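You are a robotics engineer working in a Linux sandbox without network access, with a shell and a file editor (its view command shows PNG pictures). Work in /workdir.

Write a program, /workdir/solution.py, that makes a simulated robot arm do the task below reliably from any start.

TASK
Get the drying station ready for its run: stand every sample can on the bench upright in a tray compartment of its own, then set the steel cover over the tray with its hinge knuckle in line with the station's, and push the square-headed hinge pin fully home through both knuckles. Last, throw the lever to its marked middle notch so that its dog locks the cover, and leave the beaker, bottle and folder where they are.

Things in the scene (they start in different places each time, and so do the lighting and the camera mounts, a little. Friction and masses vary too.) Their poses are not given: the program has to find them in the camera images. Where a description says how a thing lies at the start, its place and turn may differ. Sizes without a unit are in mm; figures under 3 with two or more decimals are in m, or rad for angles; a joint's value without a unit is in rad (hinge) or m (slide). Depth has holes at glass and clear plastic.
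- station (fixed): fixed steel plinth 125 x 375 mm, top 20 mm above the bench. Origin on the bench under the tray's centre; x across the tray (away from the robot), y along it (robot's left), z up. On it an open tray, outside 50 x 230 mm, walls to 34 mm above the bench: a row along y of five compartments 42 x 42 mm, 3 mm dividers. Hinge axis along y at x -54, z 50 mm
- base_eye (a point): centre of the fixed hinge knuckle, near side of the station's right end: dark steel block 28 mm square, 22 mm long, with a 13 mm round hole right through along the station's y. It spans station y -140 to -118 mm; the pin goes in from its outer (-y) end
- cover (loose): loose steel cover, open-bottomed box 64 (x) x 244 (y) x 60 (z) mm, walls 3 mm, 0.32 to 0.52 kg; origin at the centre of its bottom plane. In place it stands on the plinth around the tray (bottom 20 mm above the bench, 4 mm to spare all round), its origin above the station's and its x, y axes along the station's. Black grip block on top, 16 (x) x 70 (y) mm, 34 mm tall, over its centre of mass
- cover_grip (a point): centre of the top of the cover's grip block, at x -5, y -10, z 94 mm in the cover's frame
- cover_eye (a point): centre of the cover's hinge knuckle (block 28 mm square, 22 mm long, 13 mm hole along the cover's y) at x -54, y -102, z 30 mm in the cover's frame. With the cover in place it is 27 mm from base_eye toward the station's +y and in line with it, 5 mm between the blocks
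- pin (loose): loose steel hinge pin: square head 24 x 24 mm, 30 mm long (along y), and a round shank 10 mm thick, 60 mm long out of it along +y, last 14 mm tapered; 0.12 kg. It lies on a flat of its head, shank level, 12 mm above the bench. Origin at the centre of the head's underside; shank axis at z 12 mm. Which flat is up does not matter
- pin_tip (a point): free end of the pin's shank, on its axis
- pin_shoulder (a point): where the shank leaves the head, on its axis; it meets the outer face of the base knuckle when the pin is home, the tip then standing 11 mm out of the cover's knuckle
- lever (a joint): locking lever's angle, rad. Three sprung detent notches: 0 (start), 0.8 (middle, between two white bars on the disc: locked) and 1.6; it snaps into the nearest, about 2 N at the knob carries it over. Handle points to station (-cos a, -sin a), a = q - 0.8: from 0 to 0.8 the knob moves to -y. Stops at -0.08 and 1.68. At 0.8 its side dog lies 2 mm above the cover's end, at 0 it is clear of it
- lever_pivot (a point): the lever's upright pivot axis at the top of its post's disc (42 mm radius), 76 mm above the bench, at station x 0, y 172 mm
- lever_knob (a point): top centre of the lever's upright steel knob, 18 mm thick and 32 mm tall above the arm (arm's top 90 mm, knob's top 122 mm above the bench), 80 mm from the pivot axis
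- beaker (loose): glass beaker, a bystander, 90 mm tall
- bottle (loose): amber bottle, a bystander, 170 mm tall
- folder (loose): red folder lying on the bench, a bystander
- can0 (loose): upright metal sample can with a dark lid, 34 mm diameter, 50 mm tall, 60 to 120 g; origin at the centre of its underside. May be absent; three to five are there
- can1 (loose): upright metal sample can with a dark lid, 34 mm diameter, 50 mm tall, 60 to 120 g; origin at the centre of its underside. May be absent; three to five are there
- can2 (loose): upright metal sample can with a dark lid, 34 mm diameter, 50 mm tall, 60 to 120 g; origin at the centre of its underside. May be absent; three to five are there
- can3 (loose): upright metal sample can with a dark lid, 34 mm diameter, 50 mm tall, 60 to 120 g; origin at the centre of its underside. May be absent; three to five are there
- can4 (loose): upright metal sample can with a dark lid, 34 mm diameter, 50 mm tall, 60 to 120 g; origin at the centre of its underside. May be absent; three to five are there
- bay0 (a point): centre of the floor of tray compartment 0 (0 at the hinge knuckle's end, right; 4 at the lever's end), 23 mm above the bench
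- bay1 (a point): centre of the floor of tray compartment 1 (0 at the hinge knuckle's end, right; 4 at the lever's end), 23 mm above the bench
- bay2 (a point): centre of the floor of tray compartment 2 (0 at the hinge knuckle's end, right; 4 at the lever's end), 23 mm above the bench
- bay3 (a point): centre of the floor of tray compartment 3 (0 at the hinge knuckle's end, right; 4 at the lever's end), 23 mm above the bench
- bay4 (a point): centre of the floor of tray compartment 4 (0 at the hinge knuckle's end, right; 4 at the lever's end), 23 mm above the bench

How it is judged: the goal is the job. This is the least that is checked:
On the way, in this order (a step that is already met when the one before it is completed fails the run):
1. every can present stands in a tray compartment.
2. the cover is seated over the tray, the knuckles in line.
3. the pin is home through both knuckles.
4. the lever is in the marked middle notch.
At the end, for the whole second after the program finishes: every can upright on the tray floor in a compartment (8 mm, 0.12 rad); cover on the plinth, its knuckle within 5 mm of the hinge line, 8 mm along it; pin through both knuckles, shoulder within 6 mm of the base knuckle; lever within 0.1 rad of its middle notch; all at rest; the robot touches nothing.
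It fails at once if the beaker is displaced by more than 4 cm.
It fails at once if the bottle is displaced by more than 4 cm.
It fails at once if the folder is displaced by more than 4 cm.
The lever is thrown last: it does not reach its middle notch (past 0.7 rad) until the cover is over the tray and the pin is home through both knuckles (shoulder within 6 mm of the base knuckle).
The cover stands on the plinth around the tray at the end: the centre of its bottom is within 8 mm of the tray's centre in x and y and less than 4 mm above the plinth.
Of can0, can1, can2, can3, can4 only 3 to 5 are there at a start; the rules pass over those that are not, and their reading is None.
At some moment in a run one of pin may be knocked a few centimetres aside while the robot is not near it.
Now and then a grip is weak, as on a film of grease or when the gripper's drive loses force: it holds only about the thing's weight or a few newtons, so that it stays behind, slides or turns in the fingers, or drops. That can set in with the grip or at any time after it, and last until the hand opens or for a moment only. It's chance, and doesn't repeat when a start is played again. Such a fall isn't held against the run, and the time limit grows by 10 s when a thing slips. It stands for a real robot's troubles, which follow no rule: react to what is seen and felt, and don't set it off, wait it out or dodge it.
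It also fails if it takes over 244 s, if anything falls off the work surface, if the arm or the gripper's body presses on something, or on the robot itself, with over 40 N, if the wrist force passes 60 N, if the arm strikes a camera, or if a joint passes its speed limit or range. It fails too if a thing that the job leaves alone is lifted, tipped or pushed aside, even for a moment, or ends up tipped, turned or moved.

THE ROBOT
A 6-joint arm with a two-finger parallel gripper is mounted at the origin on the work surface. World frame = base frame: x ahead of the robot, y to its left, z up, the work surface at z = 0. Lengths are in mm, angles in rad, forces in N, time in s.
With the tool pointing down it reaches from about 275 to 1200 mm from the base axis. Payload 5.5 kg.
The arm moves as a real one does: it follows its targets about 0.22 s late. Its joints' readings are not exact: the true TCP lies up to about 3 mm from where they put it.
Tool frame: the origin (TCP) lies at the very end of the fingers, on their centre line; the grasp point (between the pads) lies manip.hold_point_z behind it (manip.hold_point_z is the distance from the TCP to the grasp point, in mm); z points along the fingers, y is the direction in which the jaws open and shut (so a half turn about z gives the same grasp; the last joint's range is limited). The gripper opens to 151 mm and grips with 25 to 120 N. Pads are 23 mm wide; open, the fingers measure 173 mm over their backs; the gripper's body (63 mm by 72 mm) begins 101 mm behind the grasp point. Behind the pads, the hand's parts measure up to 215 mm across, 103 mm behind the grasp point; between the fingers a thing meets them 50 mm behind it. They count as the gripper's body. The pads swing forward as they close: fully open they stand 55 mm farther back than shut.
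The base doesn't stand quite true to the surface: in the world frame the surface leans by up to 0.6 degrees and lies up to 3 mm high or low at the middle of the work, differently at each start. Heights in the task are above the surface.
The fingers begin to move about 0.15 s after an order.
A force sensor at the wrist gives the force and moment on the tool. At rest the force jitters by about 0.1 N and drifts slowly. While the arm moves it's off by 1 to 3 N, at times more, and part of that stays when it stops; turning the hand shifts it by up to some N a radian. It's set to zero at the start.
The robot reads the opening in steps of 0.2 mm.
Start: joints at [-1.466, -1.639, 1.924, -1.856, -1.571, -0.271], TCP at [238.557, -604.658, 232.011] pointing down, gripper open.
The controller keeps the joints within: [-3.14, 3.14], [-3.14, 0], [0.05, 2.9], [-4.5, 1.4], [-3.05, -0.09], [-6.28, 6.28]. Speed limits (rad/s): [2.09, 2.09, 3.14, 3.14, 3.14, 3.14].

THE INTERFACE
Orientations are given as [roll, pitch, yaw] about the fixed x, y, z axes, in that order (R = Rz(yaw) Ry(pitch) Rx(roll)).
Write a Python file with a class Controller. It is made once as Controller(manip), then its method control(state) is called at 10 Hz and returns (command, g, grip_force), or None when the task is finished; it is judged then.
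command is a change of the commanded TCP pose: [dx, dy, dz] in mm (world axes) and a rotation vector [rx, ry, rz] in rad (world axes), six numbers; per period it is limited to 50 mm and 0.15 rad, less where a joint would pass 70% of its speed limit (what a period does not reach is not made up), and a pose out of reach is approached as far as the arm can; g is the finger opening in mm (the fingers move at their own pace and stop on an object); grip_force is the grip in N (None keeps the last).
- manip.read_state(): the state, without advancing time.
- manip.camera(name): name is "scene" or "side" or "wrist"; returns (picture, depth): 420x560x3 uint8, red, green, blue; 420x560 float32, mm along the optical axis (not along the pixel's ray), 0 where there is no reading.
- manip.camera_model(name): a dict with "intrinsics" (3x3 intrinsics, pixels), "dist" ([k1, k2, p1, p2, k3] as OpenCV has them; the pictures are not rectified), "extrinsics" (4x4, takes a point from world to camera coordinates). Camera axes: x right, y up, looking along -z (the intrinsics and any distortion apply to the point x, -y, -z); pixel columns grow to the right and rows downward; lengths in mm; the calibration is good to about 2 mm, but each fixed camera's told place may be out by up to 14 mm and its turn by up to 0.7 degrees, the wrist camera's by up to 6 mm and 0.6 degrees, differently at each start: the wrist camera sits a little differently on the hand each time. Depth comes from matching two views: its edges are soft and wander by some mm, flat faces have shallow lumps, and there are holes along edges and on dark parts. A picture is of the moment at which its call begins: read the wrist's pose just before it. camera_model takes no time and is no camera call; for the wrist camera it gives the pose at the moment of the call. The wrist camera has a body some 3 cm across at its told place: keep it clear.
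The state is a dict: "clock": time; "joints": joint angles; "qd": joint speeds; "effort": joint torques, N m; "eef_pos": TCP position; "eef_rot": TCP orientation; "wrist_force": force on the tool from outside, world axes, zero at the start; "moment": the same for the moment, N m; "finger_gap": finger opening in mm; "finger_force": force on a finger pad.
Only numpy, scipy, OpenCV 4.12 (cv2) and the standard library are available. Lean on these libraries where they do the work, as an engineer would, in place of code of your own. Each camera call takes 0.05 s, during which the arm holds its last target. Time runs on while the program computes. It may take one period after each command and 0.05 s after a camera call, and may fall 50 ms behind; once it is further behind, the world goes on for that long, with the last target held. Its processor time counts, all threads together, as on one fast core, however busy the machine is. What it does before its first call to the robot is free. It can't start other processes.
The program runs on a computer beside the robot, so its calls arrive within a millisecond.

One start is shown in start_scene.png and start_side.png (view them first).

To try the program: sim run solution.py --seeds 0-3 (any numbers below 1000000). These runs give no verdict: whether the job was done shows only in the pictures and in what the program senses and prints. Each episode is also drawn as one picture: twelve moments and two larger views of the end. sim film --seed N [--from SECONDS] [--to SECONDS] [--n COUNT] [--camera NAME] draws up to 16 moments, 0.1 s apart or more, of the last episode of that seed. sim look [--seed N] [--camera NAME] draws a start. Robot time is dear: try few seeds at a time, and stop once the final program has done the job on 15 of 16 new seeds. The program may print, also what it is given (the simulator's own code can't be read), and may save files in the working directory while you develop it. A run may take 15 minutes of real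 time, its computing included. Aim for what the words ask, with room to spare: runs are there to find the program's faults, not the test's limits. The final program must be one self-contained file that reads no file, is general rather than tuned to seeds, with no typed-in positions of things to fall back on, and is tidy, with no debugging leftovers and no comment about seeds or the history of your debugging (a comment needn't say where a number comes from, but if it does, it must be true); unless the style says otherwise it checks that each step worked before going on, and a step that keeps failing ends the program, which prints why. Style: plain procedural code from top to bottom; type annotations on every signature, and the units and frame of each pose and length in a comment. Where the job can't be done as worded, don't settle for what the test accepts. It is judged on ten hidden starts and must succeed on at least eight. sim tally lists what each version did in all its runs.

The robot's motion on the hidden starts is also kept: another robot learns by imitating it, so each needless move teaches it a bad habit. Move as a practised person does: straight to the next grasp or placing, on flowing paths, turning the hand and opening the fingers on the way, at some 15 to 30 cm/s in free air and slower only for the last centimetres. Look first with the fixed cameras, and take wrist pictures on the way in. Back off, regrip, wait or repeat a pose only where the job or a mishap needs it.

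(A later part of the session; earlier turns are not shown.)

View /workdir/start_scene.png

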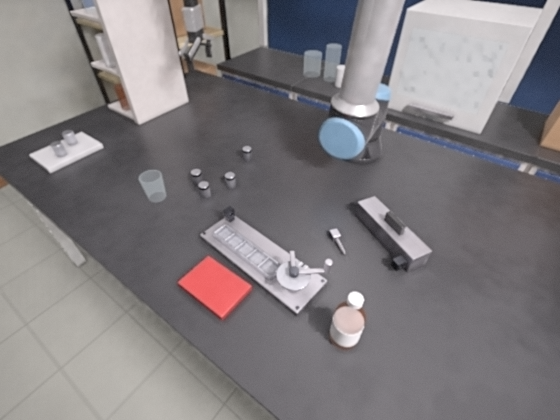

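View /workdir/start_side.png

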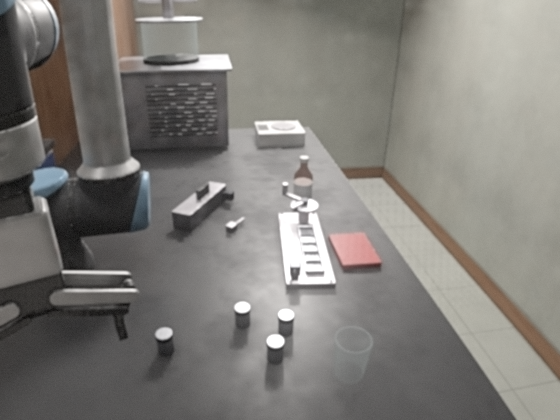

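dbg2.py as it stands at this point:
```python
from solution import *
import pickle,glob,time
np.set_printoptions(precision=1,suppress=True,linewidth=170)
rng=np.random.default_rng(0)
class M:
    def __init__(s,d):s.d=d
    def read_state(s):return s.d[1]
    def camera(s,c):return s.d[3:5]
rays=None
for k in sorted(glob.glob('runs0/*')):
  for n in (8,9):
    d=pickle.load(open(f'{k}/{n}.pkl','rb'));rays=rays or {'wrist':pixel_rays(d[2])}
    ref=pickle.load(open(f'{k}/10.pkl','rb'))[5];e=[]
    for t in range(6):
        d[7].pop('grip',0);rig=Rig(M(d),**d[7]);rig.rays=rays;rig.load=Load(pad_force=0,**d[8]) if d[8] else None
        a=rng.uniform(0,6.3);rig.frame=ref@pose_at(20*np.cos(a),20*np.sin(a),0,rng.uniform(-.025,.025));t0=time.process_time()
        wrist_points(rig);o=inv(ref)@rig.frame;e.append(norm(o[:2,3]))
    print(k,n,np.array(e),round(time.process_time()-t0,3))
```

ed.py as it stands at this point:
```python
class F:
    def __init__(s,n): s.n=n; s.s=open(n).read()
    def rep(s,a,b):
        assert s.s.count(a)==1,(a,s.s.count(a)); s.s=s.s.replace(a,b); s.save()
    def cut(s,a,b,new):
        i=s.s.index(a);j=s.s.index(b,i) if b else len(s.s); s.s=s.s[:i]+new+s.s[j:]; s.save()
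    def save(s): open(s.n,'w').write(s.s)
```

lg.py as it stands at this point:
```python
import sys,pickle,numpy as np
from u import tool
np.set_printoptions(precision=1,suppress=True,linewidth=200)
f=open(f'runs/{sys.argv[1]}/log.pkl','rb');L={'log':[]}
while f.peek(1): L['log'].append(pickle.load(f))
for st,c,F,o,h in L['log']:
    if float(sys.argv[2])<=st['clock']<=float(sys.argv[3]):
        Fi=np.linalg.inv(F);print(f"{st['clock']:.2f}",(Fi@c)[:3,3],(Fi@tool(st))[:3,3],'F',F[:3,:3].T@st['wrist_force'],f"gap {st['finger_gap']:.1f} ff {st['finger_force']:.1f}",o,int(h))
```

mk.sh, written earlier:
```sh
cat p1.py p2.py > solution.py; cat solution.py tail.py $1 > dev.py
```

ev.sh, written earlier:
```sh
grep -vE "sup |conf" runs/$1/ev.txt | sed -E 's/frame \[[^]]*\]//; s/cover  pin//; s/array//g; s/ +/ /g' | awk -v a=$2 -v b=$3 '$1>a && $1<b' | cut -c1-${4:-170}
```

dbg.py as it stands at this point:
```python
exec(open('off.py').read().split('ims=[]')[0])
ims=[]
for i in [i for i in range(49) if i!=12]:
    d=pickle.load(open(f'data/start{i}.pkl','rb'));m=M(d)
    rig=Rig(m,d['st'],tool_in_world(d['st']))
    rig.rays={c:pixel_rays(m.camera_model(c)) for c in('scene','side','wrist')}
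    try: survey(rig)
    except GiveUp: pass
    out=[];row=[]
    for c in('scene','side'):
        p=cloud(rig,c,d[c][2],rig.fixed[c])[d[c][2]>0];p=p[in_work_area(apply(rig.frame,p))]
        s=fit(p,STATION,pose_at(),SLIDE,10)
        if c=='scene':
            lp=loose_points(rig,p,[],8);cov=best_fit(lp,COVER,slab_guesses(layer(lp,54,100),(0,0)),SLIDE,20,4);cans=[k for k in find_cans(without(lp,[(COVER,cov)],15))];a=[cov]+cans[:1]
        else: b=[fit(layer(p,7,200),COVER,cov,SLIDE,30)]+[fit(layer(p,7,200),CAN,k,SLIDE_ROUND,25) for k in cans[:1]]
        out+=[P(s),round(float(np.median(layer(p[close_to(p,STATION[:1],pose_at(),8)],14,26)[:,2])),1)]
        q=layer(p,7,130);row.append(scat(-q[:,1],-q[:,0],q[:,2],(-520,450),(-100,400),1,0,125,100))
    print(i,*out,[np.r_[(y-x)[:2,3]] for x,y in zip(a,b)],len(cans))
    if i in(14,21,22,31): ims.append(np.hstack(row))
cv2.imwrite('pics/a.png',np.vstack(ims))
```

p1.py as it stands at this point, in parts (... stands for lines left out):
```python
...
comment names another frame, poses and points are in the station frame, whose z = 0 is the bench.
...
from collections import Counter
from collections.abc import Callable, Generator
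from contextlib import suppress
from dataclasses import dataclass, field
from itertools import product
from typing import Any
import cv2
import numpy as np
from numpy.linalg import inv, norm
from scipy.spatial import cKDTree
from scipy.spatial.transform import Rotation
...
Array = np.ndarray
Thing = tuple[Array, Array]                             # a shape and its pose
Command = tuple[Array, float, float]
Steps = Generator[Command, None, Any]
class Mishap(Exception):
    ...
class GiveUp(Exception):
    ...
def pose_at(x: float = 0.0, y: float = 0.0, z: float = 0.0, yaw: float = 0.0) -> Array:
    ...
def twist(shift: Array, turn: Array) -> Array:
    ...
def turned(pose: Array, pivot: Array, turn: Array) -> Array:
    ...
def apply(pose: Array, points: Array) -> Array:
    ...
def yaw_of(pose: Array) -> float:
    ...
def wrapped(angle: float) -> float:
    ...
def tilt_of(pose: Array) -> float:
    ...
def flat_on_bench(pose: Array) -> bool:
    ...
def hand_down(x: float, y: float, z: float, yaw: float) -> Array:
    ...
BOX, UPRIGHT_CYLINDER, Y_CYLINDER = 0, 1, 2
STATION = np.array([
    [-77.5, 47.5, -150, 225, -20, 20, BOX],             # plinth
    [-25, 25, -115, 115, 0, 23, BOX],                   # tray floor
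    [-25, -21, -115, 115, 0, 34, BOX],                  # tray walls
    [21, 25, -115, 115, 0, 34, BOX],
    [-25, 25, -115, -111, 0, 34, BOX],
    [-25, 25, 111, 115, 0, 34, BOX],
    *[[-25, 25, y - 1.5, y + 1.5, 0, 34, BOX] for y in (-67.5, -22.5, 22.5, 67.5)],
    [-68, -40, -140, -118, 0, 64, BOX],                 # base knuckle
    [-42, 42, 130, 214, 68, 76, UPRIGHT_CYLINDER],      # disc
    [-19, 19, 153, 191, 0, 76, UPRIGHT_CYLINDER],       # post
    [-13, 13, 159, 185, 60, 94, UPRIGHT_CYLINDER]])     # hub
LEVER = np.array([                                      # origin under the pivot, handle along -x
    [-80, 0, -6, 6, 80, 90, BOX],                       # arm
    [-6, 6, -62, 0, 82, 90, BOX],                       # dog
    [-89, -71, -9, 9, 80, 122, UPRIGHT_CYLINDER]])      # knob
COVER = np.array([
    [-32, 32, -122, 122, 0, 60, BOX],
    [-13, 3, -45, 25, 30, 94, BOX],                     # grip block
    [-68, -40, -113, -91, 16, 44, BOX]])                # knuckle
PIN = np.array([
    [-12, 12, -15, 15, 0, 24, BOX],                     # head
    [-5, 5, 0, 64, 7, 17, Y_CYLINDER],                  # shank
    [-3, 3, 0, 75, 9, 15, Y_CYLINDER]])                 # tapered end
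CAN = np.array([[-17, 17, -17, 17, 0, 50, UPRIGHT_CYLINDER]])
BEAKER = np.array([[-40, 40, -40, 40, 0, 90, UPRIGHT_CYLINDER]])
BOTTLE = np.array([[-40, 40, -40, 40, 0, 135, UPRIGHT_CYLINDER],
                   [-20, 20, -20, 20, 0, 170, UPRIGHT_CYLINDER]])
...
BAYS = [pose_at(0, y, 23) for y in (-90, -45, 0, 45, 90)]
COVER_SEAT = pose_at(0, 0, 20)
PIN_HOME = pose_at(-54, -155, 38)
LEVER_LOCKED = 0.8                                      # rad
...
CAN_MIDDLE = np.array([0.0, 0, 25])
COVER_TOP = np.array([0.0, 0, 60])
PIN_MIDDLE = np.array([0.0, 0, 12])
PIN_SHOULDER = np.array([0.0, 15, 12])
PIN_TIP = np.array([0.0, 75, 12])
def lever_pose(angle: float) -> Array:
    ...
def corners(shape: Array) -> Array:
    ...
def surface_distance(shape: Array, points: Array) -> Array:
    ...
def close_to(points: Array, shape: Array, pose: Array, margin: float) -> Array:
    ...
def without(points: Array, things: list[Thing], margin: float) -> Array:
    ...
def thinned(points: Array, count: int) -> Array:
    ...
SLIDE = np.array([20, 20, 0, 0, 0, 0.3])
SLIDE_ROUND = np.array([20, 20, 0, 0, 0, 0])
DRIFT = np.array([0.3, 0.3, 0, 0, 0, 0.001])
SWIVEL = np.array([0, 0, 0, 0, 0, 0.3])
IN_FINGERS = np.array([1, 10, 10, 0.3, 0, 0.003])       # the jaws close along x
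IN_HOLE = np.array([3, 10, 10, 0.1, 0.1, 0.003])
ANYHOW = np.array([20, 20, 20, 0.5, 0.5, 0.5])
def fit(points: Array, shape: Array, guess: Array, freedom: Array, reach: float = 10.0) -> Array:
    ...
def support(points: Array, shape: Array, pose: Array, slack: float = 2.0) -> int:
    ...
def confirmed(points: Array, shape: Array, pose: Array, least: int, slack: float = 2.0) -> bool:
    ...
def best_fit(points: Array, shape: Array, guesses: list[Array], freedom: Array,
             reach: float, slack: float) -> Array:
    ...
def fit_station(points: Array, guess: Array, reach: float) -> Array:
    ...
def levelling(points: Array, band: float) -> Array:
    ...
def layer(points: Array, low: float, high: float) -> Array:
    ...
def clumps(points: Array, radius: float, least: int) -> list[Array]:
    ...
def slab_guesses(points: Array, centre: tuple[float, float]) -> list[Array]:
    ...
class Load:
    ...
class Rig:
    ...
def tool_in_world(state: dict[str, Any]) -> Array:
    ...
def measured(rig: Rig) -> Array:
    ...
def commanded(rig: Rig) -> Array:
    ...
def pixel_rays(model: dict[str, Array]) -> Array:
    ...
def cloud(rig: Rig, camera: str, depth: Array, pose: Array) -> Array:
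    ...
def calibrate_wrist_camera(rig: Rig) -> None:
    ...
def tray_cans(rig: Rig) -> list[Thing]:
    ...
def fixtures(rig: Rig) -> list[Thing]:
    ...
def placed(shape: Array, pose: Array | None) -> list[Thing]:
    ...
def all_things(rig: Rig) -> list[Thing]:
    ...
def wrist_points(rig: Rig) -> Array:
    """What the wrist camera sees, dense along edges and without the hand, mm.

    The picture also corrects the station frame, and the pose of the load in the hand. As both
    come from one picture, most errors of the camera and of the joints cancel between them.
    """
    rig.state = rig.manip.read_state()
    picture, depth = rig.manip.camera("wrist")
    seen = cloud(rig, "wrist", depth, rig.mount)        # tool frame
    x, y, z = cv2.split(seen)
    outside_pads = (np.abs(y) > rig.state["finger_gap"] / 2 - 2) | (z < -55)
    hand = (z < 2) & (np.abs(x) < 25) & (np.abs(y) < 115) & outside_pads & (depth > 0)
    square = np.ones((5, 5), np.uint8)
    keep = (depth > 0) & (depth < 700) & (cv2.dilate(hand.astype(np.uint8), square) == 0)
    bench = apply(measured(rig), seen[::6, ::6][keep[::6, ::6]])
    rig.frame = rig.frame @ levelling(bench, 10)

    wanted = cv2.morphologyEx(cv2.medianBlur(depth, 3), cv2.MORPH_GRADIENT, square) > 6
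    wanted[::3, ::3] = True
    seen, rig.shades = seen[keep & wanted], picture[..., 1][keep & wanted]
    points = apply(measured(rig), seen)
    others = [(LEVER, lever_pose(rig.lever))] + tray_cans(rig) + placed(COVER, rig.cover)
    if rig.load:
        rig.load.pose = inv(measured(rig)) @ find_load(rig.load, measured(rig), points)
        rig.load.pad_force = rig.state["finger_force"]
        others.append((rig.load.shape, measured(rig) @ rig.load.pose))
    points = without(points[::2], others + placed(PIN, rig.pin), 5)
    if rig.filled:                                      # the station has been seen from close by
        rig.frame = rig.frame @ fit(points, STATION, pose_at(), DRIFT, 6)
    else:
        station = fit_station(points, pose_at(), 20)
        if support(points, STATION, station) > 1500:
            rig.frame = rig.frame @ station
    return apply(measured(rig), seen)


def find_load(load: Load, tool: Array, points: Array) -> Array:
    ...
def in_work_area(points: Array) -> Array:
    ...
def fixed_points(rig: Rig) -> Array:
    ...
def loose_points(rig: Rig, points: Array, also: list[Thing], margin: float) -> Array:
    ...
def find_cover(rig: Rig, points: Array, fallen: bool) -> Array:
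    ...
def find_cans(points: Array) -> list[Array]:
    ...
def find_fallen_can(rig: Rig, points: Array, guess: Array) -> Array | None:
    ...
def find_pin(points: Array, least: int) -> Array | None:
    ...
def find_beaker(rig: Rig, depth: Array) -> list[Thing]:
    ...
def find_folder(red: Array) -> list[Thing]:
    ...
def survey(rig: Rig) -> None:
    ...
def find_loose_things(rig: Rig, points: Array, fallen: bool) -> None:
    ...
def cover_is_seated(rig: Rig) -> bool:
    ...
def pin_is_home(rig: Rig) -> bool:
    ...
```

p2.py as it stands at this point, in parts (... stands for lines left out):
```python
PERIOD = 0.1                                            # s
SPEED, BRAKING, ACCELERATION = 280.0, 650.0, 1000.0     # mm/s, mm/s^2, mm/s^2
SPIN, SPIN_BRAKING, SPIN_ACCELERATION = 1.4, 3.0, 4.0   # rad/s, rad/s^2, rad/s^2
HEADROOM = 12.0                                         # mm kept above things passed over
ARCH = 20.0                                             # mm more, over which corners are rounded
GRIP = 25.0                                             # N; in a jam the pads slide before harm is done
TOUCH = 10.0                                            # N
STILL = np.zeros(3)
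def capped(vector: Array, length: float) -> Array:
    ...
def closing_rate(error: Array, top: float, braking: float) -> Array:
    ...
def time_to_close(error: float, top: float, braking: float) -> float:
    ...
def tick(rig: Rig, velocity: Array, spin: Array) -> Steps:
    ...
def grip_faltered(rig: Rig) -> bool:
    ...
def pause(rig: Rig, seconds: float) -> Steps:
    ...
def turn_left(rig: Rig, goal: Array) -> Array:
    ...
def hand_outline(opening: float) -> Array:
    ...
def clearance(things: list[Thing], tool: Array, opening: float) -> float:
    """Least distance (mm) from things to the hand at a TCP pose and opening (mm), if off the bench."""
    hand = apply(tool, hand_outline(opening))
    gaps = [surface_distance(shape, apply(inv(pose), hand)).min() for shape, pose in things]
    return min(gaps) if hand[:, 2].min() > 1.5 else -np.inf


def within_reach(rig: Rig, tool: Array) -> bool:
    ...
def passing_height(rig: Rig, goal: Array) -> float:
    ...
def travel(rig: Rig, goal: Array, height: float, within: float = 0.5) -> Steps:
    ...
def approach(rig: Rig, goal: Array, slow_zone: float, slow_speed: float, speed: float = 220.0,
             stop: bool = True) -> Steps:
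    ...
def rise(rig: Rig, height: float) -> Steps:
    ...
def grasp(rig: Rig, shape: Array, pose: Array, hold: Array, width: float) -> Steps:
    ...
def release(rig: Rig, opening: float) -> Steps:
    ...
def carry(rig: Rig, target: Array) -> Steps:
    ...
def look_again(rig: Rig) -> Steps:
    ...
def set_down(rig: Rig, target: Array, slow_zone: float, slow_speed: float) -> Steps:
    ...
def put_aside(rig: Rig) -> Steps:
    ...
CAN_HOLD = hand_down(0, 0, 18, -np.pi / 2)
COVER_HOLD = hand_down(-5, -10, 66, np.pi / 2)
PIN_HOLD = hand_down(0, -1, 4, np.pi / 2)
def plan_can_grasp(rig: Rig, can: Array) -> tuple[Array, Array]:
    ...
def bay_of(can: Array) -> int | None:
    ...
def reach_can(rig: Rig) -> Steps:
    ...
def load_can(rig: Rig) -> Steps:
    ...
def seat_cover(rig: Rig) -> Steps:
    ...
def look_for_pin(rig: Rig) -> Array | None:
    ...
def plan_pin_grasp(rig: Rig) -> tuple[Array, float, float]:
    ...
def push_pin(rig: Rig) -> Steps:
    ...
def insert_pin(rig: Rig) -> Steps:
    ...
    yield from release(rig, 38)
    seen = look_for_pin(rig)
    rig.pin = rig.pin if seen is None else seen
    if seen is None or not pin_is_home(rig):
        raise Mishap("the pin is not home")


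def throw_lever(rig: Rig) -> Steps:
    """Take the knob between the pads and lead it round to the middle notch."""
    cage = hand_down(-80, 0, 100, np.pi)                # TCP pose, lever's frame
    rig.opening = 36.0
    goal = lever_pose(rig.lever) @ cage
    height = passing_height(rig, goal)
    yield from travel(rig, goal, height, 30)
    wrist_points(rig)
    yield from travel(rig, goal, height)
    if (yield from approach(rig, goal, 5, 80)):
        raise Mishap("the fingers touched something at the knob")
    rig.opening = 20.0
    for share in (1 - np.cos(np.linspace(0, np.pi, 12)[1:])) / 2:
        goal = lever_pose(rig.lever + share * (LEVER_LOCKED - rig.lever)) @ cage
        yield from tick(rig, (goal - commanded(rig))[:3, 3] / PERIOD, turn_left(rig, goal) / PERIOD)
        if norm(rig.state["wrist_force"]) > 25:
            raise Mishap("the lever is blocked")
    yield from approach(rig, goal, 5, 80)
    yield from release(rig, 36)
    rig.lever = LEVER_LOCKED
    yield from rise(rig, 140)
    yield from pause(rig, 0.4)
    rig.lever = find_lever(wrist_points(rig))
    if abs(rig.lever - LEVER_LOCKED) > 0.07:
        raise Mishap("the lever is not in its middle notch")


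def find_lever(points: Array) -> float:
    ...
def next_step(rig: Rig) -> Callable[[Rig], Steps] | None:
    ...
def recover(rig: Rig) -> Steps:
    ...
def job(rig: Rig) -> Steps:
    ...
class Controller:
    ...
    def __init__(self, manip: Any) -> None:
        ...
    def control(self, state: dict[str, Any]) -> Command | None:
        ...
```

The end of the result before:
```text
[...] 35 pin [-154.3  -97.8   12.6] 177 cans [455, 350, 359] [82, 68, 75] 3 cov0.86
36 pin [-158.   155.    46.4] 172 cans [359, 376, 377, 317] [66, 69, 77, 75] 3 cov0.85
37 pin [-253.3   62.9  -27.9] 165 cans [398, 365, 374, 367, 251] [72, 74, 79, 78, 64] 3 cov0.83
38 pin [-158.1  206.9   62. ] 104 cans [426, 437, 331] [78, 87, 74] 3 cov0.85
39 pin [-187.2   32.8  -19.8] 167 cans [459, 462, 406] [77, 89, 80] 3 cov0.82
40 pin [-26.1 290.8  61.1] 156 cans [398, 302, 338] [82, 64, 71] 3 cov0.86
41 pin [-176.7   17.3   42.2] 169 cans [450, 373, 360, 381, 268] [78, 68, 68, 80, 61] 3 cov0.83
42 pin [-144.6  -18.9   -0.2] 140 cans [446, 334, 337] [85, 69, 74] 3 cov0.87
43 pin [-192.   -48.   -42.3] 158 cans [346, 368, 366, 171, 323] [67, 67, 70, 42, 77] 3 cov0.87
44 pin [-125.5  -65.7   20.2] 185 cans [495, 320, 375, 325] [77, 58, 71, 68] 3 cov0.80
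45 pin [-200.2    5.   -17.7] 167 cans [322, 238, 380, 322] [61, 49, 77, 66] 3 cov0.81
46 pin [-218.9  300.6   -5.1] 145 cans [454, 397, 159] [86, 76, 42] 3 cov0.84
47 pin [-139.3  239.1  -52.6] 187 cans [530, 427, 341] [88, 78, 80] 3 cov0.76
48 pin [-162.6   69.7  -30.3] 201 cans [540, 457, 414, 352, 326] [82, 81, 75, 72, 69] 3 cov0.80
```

```bash
cd /workdir; sed -i 's/fit_station(points, pose_at(), 20)/fit_station(points, pose_at(), 28)/' p1.py; sh mk.sh inj.py; export OMP_NUM_THREADS=1; python3 dbg2.py | grep -E " [0-9]{2}\." ; cat > dbg.py <<'E'
exec(open('off.py').read().split('ims=[]')[0])
np.set_printoptions(precision=0)
for i in [i for i in range(49) if i!=12]:
    d=pickle.load(open(f'data/start{i}.pkl','rb'));m=M(d)
    rig=Rig(m,d['st'],tool_in_world(d['st']))
    rig.rays={c:pixel_rays(m.camera_model(c)) for c in('scene','side','wrist')}
    survey(rig)
    B=rig.bystanders
    lev=[min(clearance(B,lever_pose(q)@hand_down(-80,0,z,np.pi+f),36) for q in(0,.4,.8)) for z,f in((100,0),(108,0),(108,.6),(108,-.6),(108,1.57))]
    cov=clearance(fixtures(rig),rig.cover@COVER_HOLD,40)
    o=np.array([[x,y,0] for x in np.linspace(-32,32,9) for y in np.linspace(-122,122,61)]+[[x,y,0] for x in(-68,-54,-40) for y in(-113,-102,-91)],float);o=apply(rig.cover,o)
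    gap=min(surface_distance(LEVER,apply(inv(lever_pose(0)),o+[0,0,85])).min(),surface_distance(STATION,o+[0,0,72]).min()+99);gb=surface_distance(BOTTLE,apply(inv(B[0][1]),o+[0,0,50])).min()
    cans=list(rig.cans);cc=[]
    rig.opening=52
    for c in cans:
        rig.cans=[c]+[k for k in cans if k is not c];po,h=plan_can_grasp(rig,c);cc.append(clearance([t for t in all_things(rig) if t[1] is not c],po@h,52))
    rig.cans=[];rig.cover=COVER_SEAT
    pc=clearance([t for t in all_things(rig) if t[0] is not PIN],rig.pin@PIN_HOLD,38)
    ins=clearance(B,PIN_HOME@pose_at(y=-68)@PIN_HOLD,38)
    print(i,'bottle',B[0][1][:2,3],'lever',np.array(lev),'cover %.0f to lever %.0f bottle %.0f'%(cov,gap,gb),'cans %.0f pin %.0f ins %.0f'%(min(cc),pc,ins))
E
python3 dbg.py
```

```text
runs0/1135464 8 [20. 20. 20. 20. 20. 20.] 0.115
0 bottle [ -9. 361.] lever [53. 58. 60. 73. 76.] cover 221 to lever 246 bottle 226 cans 28 pin 104 ins 130
1 bottle [-41. 463.] lever [145. 147. 144. 159. 149.] cover 106 to lever 226 bottle 32 cans 33 pin 104 ins 44
2 bottle [ 74. 305.] lever [62. 66. 74. 66. 94.] cover 84 to lever 67 bottle 120 cans 28 pin 50 ins 137
3 bottle [ 66. 287.] lever [49. 54. 64. 55. 76.] cover 195 to lever 220 bottle 214 cans 41 pin 43 ins 132
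4 bottle [110. 281.] lever [ 83.  86. 103.  88. 104.] cover 134 to lever 121 bottle 226 cans 17 pin 35 ins 216
5 bottle [ 49. 347.] lever [ 71.  75.  72.  75. 105.] cover 223 to lever 214 bottle 193 cans 27 pin 89 ins 128
6 bottle [ 62. 369.] lever [ 94.  97.  95.  98. 130.] cover 14 to lever 36 bottle 58 cans 20 pin 41 ins 161
7 bottle [-36. 355.] lever [46. 52. 52. 69. 59.] cover 106 to lever 187 bottle 108 cans 14 pin 49 ins 91
8 bottle [113. 360.] lever [123. 125. 127. 123. 158.] cover 150 to lever 176 bottle 183 cans 47 pin 35 ins 87
9 bottle [ 74. 418.] lever [137. 139. 138. 144. 168.] cover 125 to lever 134 bottle 154 cans 17 pin 41 ins 114
10 bottle [107. 319.] lever [ 95.  98. 106.  97. 125.] cover 151 to lever 129 bottle 216 cans 18 pin 84 ins 166
11 bottle [ 44. 422.] lever [124. 127. 127. 137. 151.] cover 193 to lever 178 bottle 219 cans 14 pin 47 ins 90
13 bottle [172. 217.] lever [142. 144. 171. 138. 142.] cover 130 to lever 58 bottle 252 cans 53 pin 30 ins 160
14 bottle [215. 441.] lever [224. 227. 225. 218. 217.] cover 112 to lever 52 bottle 65 cans 17 pin 31 ins 41
15 bottle [ 54. 297.] lever [45. 51. 57. 50. 74.] cover 121 to lever 108 bottle 175 cans 19 pin 54 ins 187
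16 bottle [ 11. 340.] lever [45. 51. 51. 58. 73.] cover 226 to lever 231 bottle 232 cans 23 pin 59 ins 101
17 bottle [ 45. 386.] lever [ 95.  98.  97. 105. 127.] cover 87 to lever 105 bottle 107 cans 12 pin 13 ins 121
18 bottle [  6. 286.] lever [11. 12. 13. 11. 34.] cover 190 to lever 143 bottle 166 cans 37 pin 146 ins 145
19 bottle [109. 405.] lever [151. 153. 150. 152. 188.] cover 56 to lever 66 bottle 31 cans 37 pin 35 ins 79
20 bottle [ 30. 336.] lever [53. 58. 56. 60. 84.] cover 70 to lever 37 bottle 49 cans 18 pin 169 ins 71
21 bottle [131. 186.] lever [113. 115. 136. 102. 103.] cover 83 to lever 94 bottle 253 cans 14 pin 28 ins 220
22 bottle [111. 397.] lever [147. 149. 147. 147. 185.] cover 191 to lever 204 bottle 228 cans 20 pin 43 ins 82
23 bottle [ 24. 404.] lever [100. 103. 104. 115. 125.] cover 52 to lever 40 bottle 49 cans 21 pin 145 ins 60
24 bottle [ 45. 318.] lever [51. 57. 56. 55. 82.] cover 185 to lever 186 bottle 172 cans 23 pin 64 ins 140
25 bottle [ 20. 410.] lever [103. 106. 107. 120. 127.] cover 213 to lever 289 bottle 182 cans 65 pin 86 ins 16
26 bottle [155. 268.] lever [123. 125. 145. 127. 136.] cover 134 to lever 152 bottle 286 cans 15 pin 96 ins 249
27 bottle [ 82. 302.] lever [67. 71. 80. 71. 97.] cover 176 to lever 153 bottle 213 cans 18 pin 25 ins 82
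28 bottle [ 47. 302.] lever [44. 50. 53. 49. 73.] cover 100 to lever 98 bottle 128 cans 14 pin 72 ins 109
29 bottle [ 61. 306.] lever [54. 59. 64. 58. 85.] cover 40 to lever 34 bottle 78 cans 18 pin 49 ins 108
30 bottle [118. 197.] lever [ 98. 101. 125.  89.  91.] cover 125 to lever 102 bottle 242 cans 13 pin 77 ins 92
31 bottle [-38. 306.] lever [ 5.  7.  7. 21. 16.] cover 192 to lever 247 bottle 180 cans 27 pin 90 ins 64
32 bottle [-12. 366.] lever [56. 61. 63. 77. 77.] cover 232 to lever 260 bottle 197 cans 25 pin 67 ins 101
33 bottle [ 43. 332.] lever [59. 63. 62. 63. 92.] cover 36 to lever 57 bottle 48 cans 22 pin 60 ins 132
34 bottle [113. 222.] lever [ 86.  89. 115.  83.  87.] cover 104 to lever 64 bottle 178 cans 18 pin 27 ins 135
35 bottle [ 46. 381.] lever [ 92.  95.  94. 101. 125.] cover 60 to lever 79 bottle 69 cans 45 pin 29 ins 130
36 bottle [ 29. 326.] lever [47. 53. 50. 53. 76.] cover 219 to lever 232 bottle 235 cans 33 pin 50 ins 108
37 bottle [-40. 399.] lever [ 84.  87.  86. 111.  92.] cover 198 to lever 145 bottle 153 cans 43 pin 129 ins 126
38 bottle [115. 395.] lever [148. 150. 148. 148. 167.] cover 131 to lever 150 bottle 128 cans 37 pin 45 ins 30
39 bottle [135. 235.] lever [104. 107. 131. 104. 109.] cover 93 to lever 78 bottle 220 cans 57 pin 72 ins 148
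40 bottle [207. 384.] lever [211. 212. 219. 211. 239.] cover 91 to lever 117 bottle 196 cans 15 pin 11 ins 88
41 bottle [ 79. 297.] lever [62. 66. 76. 66. 91.] cover 205 to lever 220 bottle 293 cans 46 pin 67 ins 129
42 bottle [ 58. 450.] lever [155. 156. 157. 167. 180.] cover 236 to lever 216 bottle 237 cans 31 pin 37 ins 36
43 bottle [ 19. 309.] lever [35. 36. 34. 36. 58.] cover 61 to lever 94 bottle 57 cans 17 pin 74 ins 72
44 bottle [ 15. 325.] lever [39. 45. 42. 49. 65.] cover 51 to lever 19 bottle 46 cans 20 pin 15 ins 170
45 bottle [ 29. 287.] lever [28. 28. 34. 26. 49.] cover 54 to lever 55 bottle 48 cans 15 pin 82 ins 140
46 bottle [134. 393.] lever [160. 162. 161. 159. 195.] cover 100 to lever 31 bottle 93 cans 14 pin 111 ins 46
47 bottle [104. 393.] lever [139. 141. 139. 140. 177.] cover 90 to lever 100 bottle 69 cans 19 pin 26 ins 50
48 bottle [165. 345.] lever [156. 158. 166. 158. 183.] cover 224 to lever 174 bottle 270 cans 24 pin 54 ins 77
```

```bash
cd /workdir; python3 - <<'E'
from ed import F
q=F('p2.py')
q.rep('''def throw_lever(''','''def plan_lever_cage(rig: Rig) -> Array:
    """A TCP pose (lever's frame) with the knob between the pads and the hand clear of the bottle."""
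    def cost(turn: float, lean: float) -> tuple[float, Array]:
        cage = turned(hand_down(-80, 0, 101, np.pi + turn), np.array([0.0, 0, -10]), np.array([0, lean, 0]))
        room = min(clearance(rig.bystanders, lever_pose(angle) @ cage, 36)
                   for angle in np.linspace(rig.lever, LEVER_LOCKED, 3))
        return 5 * abs(turn) + 15 * abs(lean) + max(25 - room, 0), cage

    return min((cost(turn, lean) for turn in (0, -0.5, 0.5) for lean in (0, -0.35)), key=lambda option: option[0])[1]


def throw_lever(''')
q.rep("    cage = hand_down(-80, 0, 100, np.pi)                # TCP pose, lever's frame\n","    cage = plan_lever_cage(rig)\n")
q.rep("    return min(gaps) if","    return min(gaps, default=np.inf) if")
E
sh mk.sh inj.py; cat > dbg.py <<'E'
exec(open('off.py').read().split('ims=[]')[0])
for i in (18,31,45,0):
    d=pickle.load(open(f'data/start{i}.pkl','rb'));m=M(d)
    rig=Rig(m,d['st'],tool_in_world(d['st']))
    rig.rays={c:pixel_rays(m.camera_model(c)) for c in('scene','side','wrist')}
    survey(rig);c=plan_lever_cage(rig);print(i,c[:3,3],-c[:3,2],yaw_of(c),clearance(rig.bystanders,lever_pose(0)@c,36),clearance([(LEVER,lever_pose(0))],lever_pose(0)@c,36))
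E
python3 dbg.py;rm -rf runs/*; time sim run dev.py --seeds 12-15
```

```text
18 [-80.   0. 101.] [-0. -0.  1.] 3.141592653589793 11.29844386951713 8.999999999999986
31 [-80.   0. 101.] [-0. -0.  1.] 2.641592653589793 17.899831985597075 8.999999999999979
45 [-80.   0. 101.] [-0. -0.  1.] 3.141592653589793 27.625101755355736 8.999999999999986
0 [-80.   0. 101.] [-0. -0.  1.] 3.141592653589793 53.634821567347764 8.999999999999986
seed 12: ran (75.05 s)
  peaks (forces smoothed over 0.04 s; joint_speed as a share of its limit): {'wrist_N': 59.95, 'joint_speed': 0.46}
  printed:
    key 1115512
    inject COVER 39.8 [-190.5  210.   222.7]
    40.5 s, seat_cover: it slipped out of the fingers
    inject PIN 51.5 [ -80.1 -118.2  138.7]
    52.2 s, insert_pin: it slipped out of the fingers
    inject PIN 58.5 [ -44.5 -274.9   87.8]
    59.2 s, insert_pin: it slipped out of the fingers
    t 73.7 filled [4, 3, 2, 1, 0] cover [-0.7  0.3 20.  -0.   0.  -0.2] pin [ -53.9 -156.4   34.6    4.1   -0.1    0.1] lever 0.779 weak [40.0, 51.7, 58.7]
seed 13: ran (26.2 s)
  peaks (forces smoothed over 0.04 s; joint_speed as a share of its limit): {'wrist_N': 6.54, 'joint_speed': 0.57}
  printed:
    key 1138665
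    inject COVER 23.2 [-163.   242.3  221.9]
    23.9 s, seat_cover: it slipped out of the fingers
    stopped: the cover has fallen over and cannot be gripped by its block
    t 24.8 filled [2, 1, 0] cover None pin [-224.7   57.     0.     0.     0.   -25.8] lever 0.0 weak [23.4]
seed 14: ran (28.05 s, 0.05 s of it while the program computed)
  peaks (forces smoothed over 0.04 s; joint_speed as a share of its limit): {'wrist_N': 6.85, 'joint_speed': 0.42}
  printed:
    key 1126581
    inject COVER 25.1 [-186.3  245.7  223.2]
    25.8 s, seat_cover: it slipped out of the fingers
    stopped: the cover has fallen over and cannot be gripped by its block
    t 26.6 filled [2, 1, 0] cover None pin [-152.9  -77.1    0.     0.     0.     8.3] lever 0.0 weak [25.2]
seed 15: ran (32.9 s)
  peaks (forces smoothed over 0.04 s; joint_speed as a share of its limit): {'wrist_N': 6.95, 'joint_speed': 0.39}
  printed:
    key 1108568
    inject COVER 29.9 [-99.4 276.6 223.2]
    30.6 s, seat_cover: it slipped out of the fingers
    stopped: the cover has fallen over and cannot be gripped by its block
    t 31.5 filled [3, 2, 1, 0] cover None pin [-124.8   41.8    0.     0.     0.    13.6] lever 0.0 weak [30.1]
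seed 12 drawn, picture: /workdir/pics/film_75_12.png
seed 13 drawn, picture: /workdir/pics/film_75_13.png
seed 14 drawn, picture: /workdir/pics/film_75_14.png
seed 15 drawn, picture: /workdir/pics/film_75_15.png
4 run

real	3m48.154s
user	0m0.050s
sys	0m0.026s
```

```bash
cd /workdir; sh ev.sh 1115512 40 70 200 | grep -v shot; python3 - <<'E'
import cv2,numpy as np
cv2.imwrite('/workdir/pics/b.png',np.vstack([cv2.imread(f'/workdir/pics/film_75_{k}.png')[675:] for k in (13,14,15)]))
E
```

View /workdir/pics/b.png

```text
 41.40 loose 44 filled [4, 3, 2, 1, 0] cans [] cover [-185.6 155.3 10.2 -4.7 -1. 69.8] pin [-124.5 72.6 0. 0. 0. 157.7]
 43.20 approach 0.7s 0.0 tcp [-182.7 146.4 78.6 178.2 4.7 160.9] dF [ 1.3 -0.9 -0.8] gap 39.9 0.0 
 43.70 grasp 1.5s None tcp [-182.3 146.5 77.3 178.2 4.7 160.9] dF [-0.3 0.3 4.4] gap 15.0 25.1 
 46.85 approach 1.1s 0.0 tcp [ -5.6 -10. 87.5 -179.9 -0.1 90. ] dF [-0.9 1.3 -0.8] gap 14.8 24.9 
 47.15 release 0.3s None tcp [ -5.1 -10. 86.6 -180. -0.1 90. ] dF [-0. 0. 4.6] gap 37.2 0.0 
 47.15 seat_cover 5.8s None tcp [ -5.4 -10. 86.7 -180. -0.1 90. ] dF [-1.7 0.2 -6.8] gap 37.2 0.0 cover [-0.7 0.3 20. -0. 0. -0.2] pin 
 47.15 loose 52 filled [4, 3, 2, 1, 0] cans [] cover [-0.7 0.3 20. -0. 0. -0.2] pin [-126.8 71.9 0. 0. 0. -27.1]
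 49.40 approach 0.7s 0.0 tcp [-126.3 70.1 5.1 -180. 0. 62.6] dF [ 1. -0.9 -1.5] gap 38.0 0.0 
 49.80 grasp 1.4s None tcp [-125.9 70. 4.3 180. -0. 62.6] dF [-0.4 -0.7 5.7] gap 22.7 26.6 
 51.50 INJECT
 53.55 loose 59 filled [4, 3, 2, 1, 0] cans [] cover [-0.7 0.3 20. -0. 0. -0.2] pin [ -42.8 -300.7 0. 0. 0. -167. ]
 53.55 loose 61 filled [4, 3, 2, 1, 0] cans [] cover [-0.7 0.3 20. -0. 0. -0.2] pin [ -44. -299.4 0. 0. 0. -166. ]
 57.25 approach 0.7s 0.0 tcp [ -39.7 -298.5 5.3 180. 0. -77.2] dF [-0.9 -1.5 0.2] gap 38.0 0.0 
 57.65 grasp 1.2s None tcp [ -39.4 -298.7 4.4 -180. -0. -77.2] dF [-0.7 1.4 5.1] gap 22.7 27.1 
 58.50 INJECT
 60.20 loose 66 filled [4, 3, 2, 1, 0] cans [] cover [-0.7 0.3 20. -0. 0. -0.2] pin [ -58.7 -242. 0. 0. 0. -134.5]
 60.20 loose 68 filled [4, 3, 2, 1, 0] cans [] cover [-0.7 0.3 20. -0. 0. -0.2] pin [ -59.3 -241.9 0. 0. 0. -132.1]
 62.30 approach 0.7s 0.0 tcp [ -56.2 -241.6 5.4 180. 0. -43. ] dF [-0.5 0.3 1.1] gap 38.0 0.0 
 62.70 grasp 1.4s None tcp [ -55.9 -241.8 4.4 -180. -0. -43. ] dF [-0.8 0.7 5.9] gap 22.7 26.9 
 65.85 approach 0.6s 0.0 tcp [ -54.1 -223.5 44.2 -180. -0.4 89.9] dF [-0. -0.8 0.3] gap 22.7 26.0 
 66.50 approach 0.7s 0.0 tcp [ -54.2 -211.7 42.7 -180. -0.4 90. ] dF [-0.3 -0.4 -0.4] gap 22.7 26.0 
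 68.10 approach 1.6s 1.9839315851610804 tcp [ -54.1 -155.3 42.9 -180. -0.2 89.9] dF [ -2.2 -14.3 -3.2] gap 22.7 25.6 
 68.50 release 0.3s None tcp [ -54.1 -155.2 42.8 -180. -0.4 90. ] dF [ 1.8 10.2 3. ] gap 38.0 0.0 
 68.50 insert_pin 8.3s None tcp [ -53.6 -155.3 43. 180. -0.4 90. ] dF [ -2.4 -14.7 -4.8] gap 38.0 0.0 [ -53.9 -156.4 34.6 4.1 -0.1 0.1]
```

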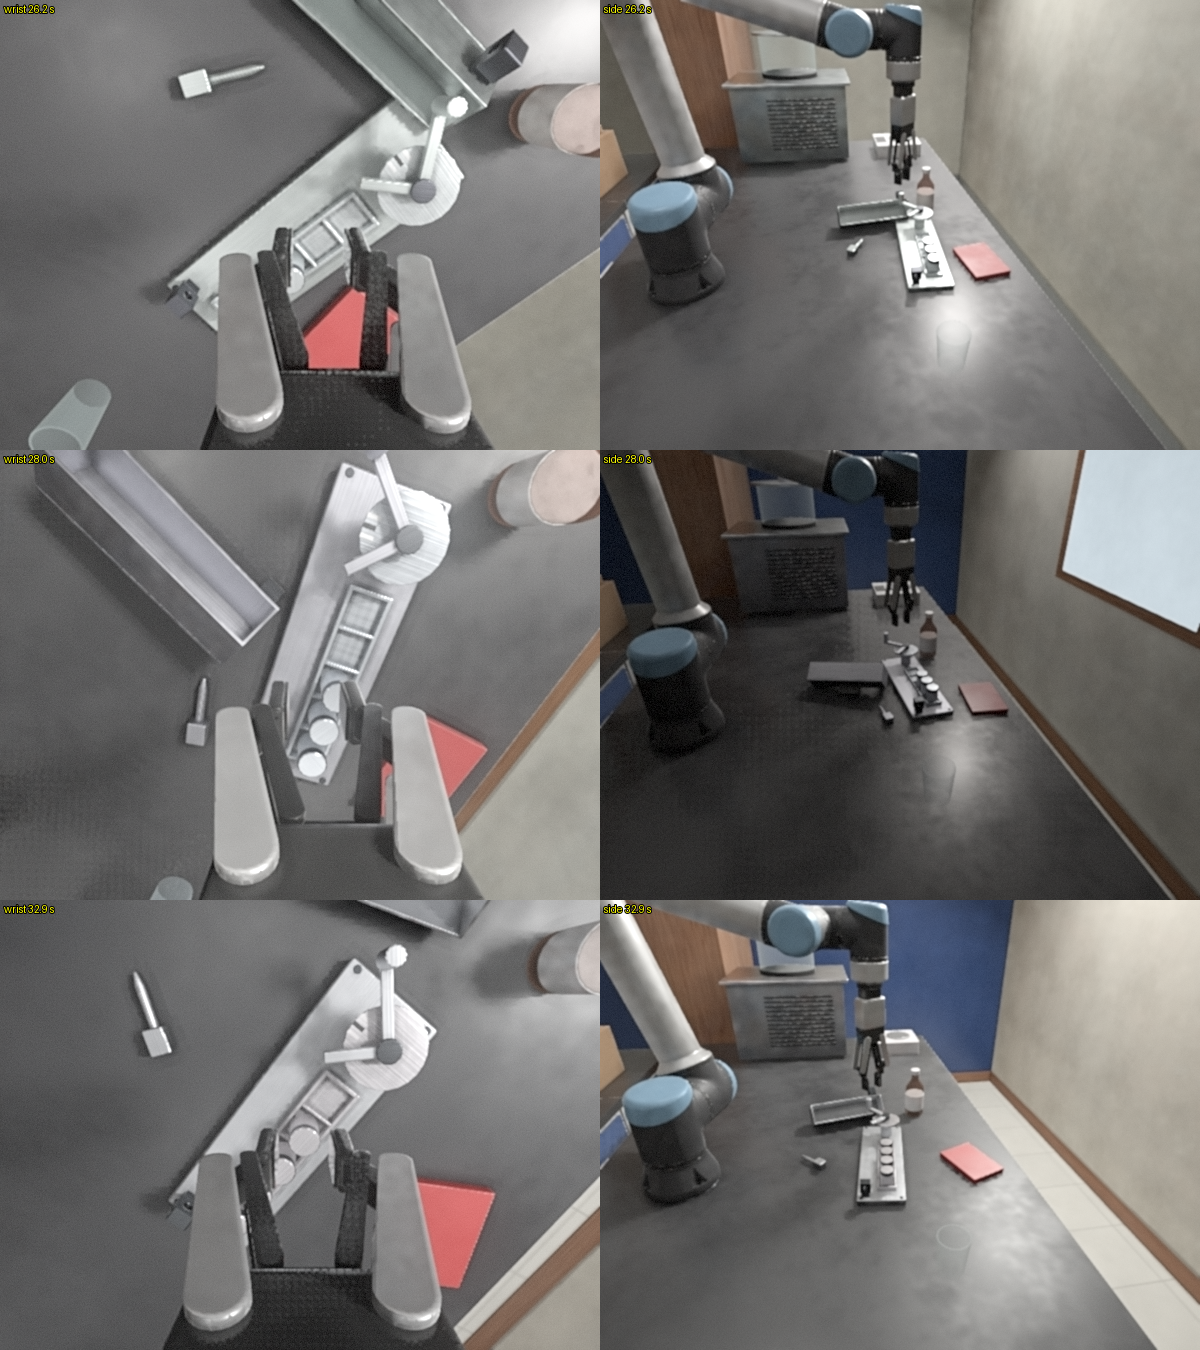

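```bash
cd /workdir; python3 - <<'E'
import pickle,numpy as np
f=open('runs/1115512/log.pkl','rb');L=[]
while f.peek(1): L.append(pickle.load(f))
print([(round(l[0]['clock'],2),l[0]['wrist_force'].round(0)) for l in L if np.linalg.norm(l[0]['wrist_force'])>8])
E
python3 lg.py 1115512 68.2 74; sh ev.sh 1115512 68 75 200
```

```text
[(6.8, array([-10.,   1.,  55.])), (6.9, array([-11.,  -2.,  60.])), (7.0, array([ 1., -0., 25.])), (7.1, array([ 2., -0.,  8.])), (68.0, array([ -2., -12.,  -4.])), (68.1, array([ -3., -15.,  -5.])), (68.2, array([ -2., -10.,  -3.]))]
68.20 [ -54.1 -155.3   42.8] [ -54.1 -155.5   42.8] F [ -0.8 -10.2  -3. ] gap 22.7 ff 25.8 0.0 1
68.30 [ -54.1 -155.3   42.8] [ -54.1 -155.5   42.8] F [-0.7 -6.5 -1.8] gap 22.7 ff 26.0 38 0
68.40 [ -54.1 -155.3   42.8] [ -54.1 -155.3   42.8] F [-0.   0.1  0. ] gap 29.0 ff 0.0 38 0
68.50 [ -54.1 -155.3   42.8] [ -54.1 -155.2   42.8] F [ 0.1 -0.1  0.1] gap 38.0 ff 0.0 38 0
68.65 [ -53.6 -155.3   53. ] [ -53.7 -155.3   43.3] F [ 0.1 -0.1 -0.9] gap 38.0 ff 0.0 36.0 0
68.75 [ -53.6 -155.3   73. ] [ -53.9 -155.2   47.1] F [-0.8 -0.9 -1.6] gap 36.1 ff 0.0 36.0 0
68.85 [ -53.6 -155.3  101. ] [ -53.8 -155.2   57.8] F [-0.3 -0.2 -1.9] gap 35.9 ff 0.0 36.0 0
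68.95 [ -53.6 -155.3  124.2] [ -53.5 -155.4   75.9] F [-0.2  0.6  0.3] gap 35.9 ff 0.0 36.0 0
69.05 [ -53.6 -155.3  140.9] [ -53.  -155.6   97.6] F [0.6 1.3 0.9] gap 35.9 ff 0.0 36.0 0
69.15 [ -53.6 -145.6  155.4] [ -52.8 -155.3  118.1] F [-0.3 -0.1  1.4] gap 35.9 ff 0.0 36.0 0
69.25 [ -53.7 -128.3  163.3] [ -52.8 -151.5  135.8] F [ 0.5 -2.1  1.6] gap 35.9 ff 0.0 36.0 0
69.35 [ -53.9 -103.6  164.5] [ -52.9 -141.8  149.3] F [-0.9 -1.8  0.2] gap 35.9 ff 0.0 36.0 0
69.45 [-54.  -75.6 162.3] [ -52.9 -125.3  157.4] F [-0.4 -1.1  1. ] gap 35.9 ff 0.0 36.0 0
69.55 [-54.2 -47.6 160.1] [ -52.9 -103.2  160.6] F [-0.8 -1.1  1.2] gap 35.9 ff 0.0 36.0 0
69.65 [-54.3 -19.6 158. ] [-53.  -77.9 160.9] F [-0.8  0.9  0.7] gap 35.9 ff 0.0 36.0 0
69.75 [-54.5   8.4 155.8] [-53.1 -51.  159.7] F [-0.3  0.9  0. ] gap 35.9 ff 0.0 36.0 0
69.85 [-54.7  36.4 154.1] [-53.2 -23.6 158. ] F [ 0.5 -0.1 -0.3] gap 35.9 ff 0.0 36.0 0
69.95 [-54.8  64.4 154.1] [-53.4   4.2 156.3] F [-0.2  0.4 -1. ] gap 35.9 ff 0.0 36.0 0
70.05 [-55.   92.4 154.1] [-53.5  32.1 155.1] F [-0.5  1.8 -0.3] gap 35.9 ff 0.0 36.0 0
70.15 [-55.1 120.4 154.1] [-53.7  60.  154.6] F [ 0.   0.8 -0.5] gap 35.9 ff 0.0 36.0 0
70.25 [-55.3 148.4 154.1] [-53.8  87.9 154.3] F [0.4 0.1 0.7] gap 35.9 ff 0.0 36.0 0
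70.35 [-55.4 176.4 150.1] [-53.9 115.8 154.1] F [1.2 1.  0.3] gap 35.9 ff 0.0 36.0 0
70.45 [-55.6 199.6 146.2] [-54.  143.6 152.7] F [ 0.1  0.3 -0.3] gap 35.9 ff 0.0 36.0 0
70.60 [-54.6 215.9 142.9] [-52.4 178.6 149.9] F [-0.5  0.1 -0.1] gap 35.9 ff 0.0 36.0 0
70.70 [-55.5 226.3 138.6] [-53.1 196.1 146.8] F [0.3 0.9 0.1] gap 35.9 ff 0.0 36.0 0
70.80 [-55.7 229.4 134.1] [-54.1 210.4 143.1] F [ 0.3  0.6 -0.3] gap 35.9 ff 0.0 36.0 0
70.90 [-55.8 229.8 120. ] [-54.8 220.2 138.7] F [0.3 1.  0.9] gap 35.9 ff 0.0 36.0 0
71.00 [-55.7 229.5 107.5] [-55.1 225.5 131. ] F [-0.3  0.9  1.6] gap 35.9 ff 0.0 36.0 0
71.10 [-55.7 229.4 101. ] [-55.4 227.9 120.7] F [-0.3  0.6 -0.3] gap 35.9 ff 0.0 36.0 0
71.20 [-55.7 229.4 101. ] [-55.7 228.8 111.3] F [-0.6  0.7 -1. ] gap 35.9 ff 0.0 36.0 0
71.30 [-55.7 229.4 101. ] [-55.9 229.1 105.6] F [-0.3  0.  -0.9] gap 35.9 ff 0.0 36.0 0
71.40 [-55.7 229.4 101. ] [-55.8 229.3 102.9] F [-0.1  0.  -0.1] gap 35.9 ff 0.0 36.0 0
71.50 [-56.7 228.5 101. ] [-55.8 229.3 101.8] F [-0.1  0.1  0. ] gap 35.9 ff 0.0 20.0 0
71.60 [-59.3 225.7 101. ] [-56.2 228.9 101.3] F [-0.1  0.2 -0. ] gap 29.6 ff 0.0 20.0 0
71.70 [-63.1 221.2 101. ] [-57.5 227.6 101.1] F [0.2 0.5 0.3] gap 20.0 ff 0.0 20.0 0
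71.80 [-67.5 214.9 101. ] [-59.8 224.9 101.1] F [-0.6  2.1  0.8] gap 20.0 ff 0.7 20.0 0
71.90 [-71.8 207.3 101. ] [-63.2 220.7 101.1] F [-0.3  4.5  1.1] gap 20.0 ff 1.3 20.0 0
72.00 [-75.3 198.9 101. ] [-67.1 214.9 101.1] F [-0.4  4.8  1.3] gap 20.0 ff 1.5 20.0 0
72.10 [-77.8 190.5 101. ] [-70.9 207.8 101.1] F [0.  4.1 1.8] gap 20.0 ff 1.1 20.0 0
72.20 [-79.2 183.  101. ] [-74.2 199.9 101.1] F [-0.7  0.8 -0. ] gap 20.0 ff 0.2 20.0 0
72.30 [-79.8 177.1 101. ] [-76.6 192.  101. ] F [-0.5 -6.1  0.2] gap 20.0 ff 1.8 20.0 0
72.40 [-80.  173.3 101. ] [-78.1 184.8 101.1] F [ 0.4 -1.1  0.5] gap 20.0 ff 0.5 20.0 0
72.50 [-80. 172. 101.] [-79.1 179.3 101.1] F [ 0.  -0.8 -0. ] gap 20.0 ff 0.2 20.0 0
72.60 [-80. 172. 101.] [-79.6 175.6 101. ] F [ 0.3  0.  -0.3] gap 20.0 ff 0.0 20.0 0
72.70 [-80. 172. 101.] [-79.8 173.6 101. ] F [0.  0.1 0. ] gap 20.0 ff 0.0 20.0 0
72.80 [-80. 172. 101.] [-79.9 172.7 101. ] F [-0.2  0.5  0.3] gap 20.0 ff 0.0 36 0
72.90 [-80. 172. 101.] [-80.  172.3 101. ] F [-0.   0.1  0.1] gap 26.3 ff 0.0 36 0
73.00 [-80. 172. 101.] [-80.  172.1 101. ] F [-0.2  0.4  0. ] gap 35.9 ff 0.0 36 0
73.10 [-80. 172. 111.] [-80.1 172.  101.3] F [-0.4  0.5 -0.8] gap 35.9 ff 0.0 36 0
73.20 [-80. 172. 131.] [-80.3 172.  105.1] F [-0.7  0.2 -1.7] gap 35.9 ff 0.0 36 0
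73.30 [-80.  172.  147.4] [-80.2 172.  115.4] F [-0.7  0.7 -0.8] gap 35.9 ff 0.0 36 0
73.40 [-80.  172.  153.9] [-79.8 172.  129.4] F [-0.   0.6  0.3] gap 35.9 ff 0.0 36 0
73.50 [-80.  172.  153.9] [-79.5 172.1 141.4] F [-0.5  0.2  0.7] gap 35.9 ff 0.0 36 0
73.60 [-80.  172.  153.9] [-79.6 172.1 148.3] F [0.4 0.7 0.5] gap 35.9 ff 0.0 36 0
73.70 [-80.  172.  153.9] [-79.8 172.  151.5] F [0.1 0.2 0.3] gap 35.9 ff 0.0 36 0
 68.10 approach 1.6s 1.9839315851610804 tcp [ -54.1 -155.3 42.9 -180. -0.2 89.9] dF [ -2.2 -14.3 -3.2] gap 22.7 25.6 
 68.50 release 0.3s None tcp [ -54.1 -155.2 42.8 -180. -0.4 90. ] dF [ 1.8 10.2 3. ] gap 38.0 0.0 
 68.50 shot 76 look_for_pin tcp [ -53.6 -155.3 43. 180. -0.4 90. ] load 
 68.50 insert_pin 8.3s None tcp [ -53.6 -155.3 43. 180. -0.4 90. ] dF [ -2.4 -14.7 -4.8] gap 38.0 0.0 [ -53.9 -156.4 34.6 4.1 -0.1 0.1]
 70.45 shot 77 throw_lever tcp [-51.8 143.1 153.7 179.9 0. 134. ] load 
 71.40 approach 0.6s 0.0 tcp [ -55.8 229.3 102.9 -180. -0. 134.2] dF [-0.5 0.4 1.9] gap 35.9 0.0 
 72.70 approach 0.2s 0.0 tcp [ -79.8 173.6 101. -180. 0. 178.8] dF [ 0.4 0.8 -0.2] gap 20.0 0.0 
 73.00 release 0.3s None tcp [ -80. 172.1 101. -180. -0. 179.9] dF [-0.2 0.4 0.3] gap 35.9 0.0 
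 73.70 shot 78 throw_lever tcp [ -79. 171.8 151.6 -180. -0. -179.9] load 
 73.70 throw_lever 5.2s None tcp [ -79. 171.8 151.6 -180. -0. -179.9] dF [-1.2 -5.8 0.2] gap 35.9 0.0
```

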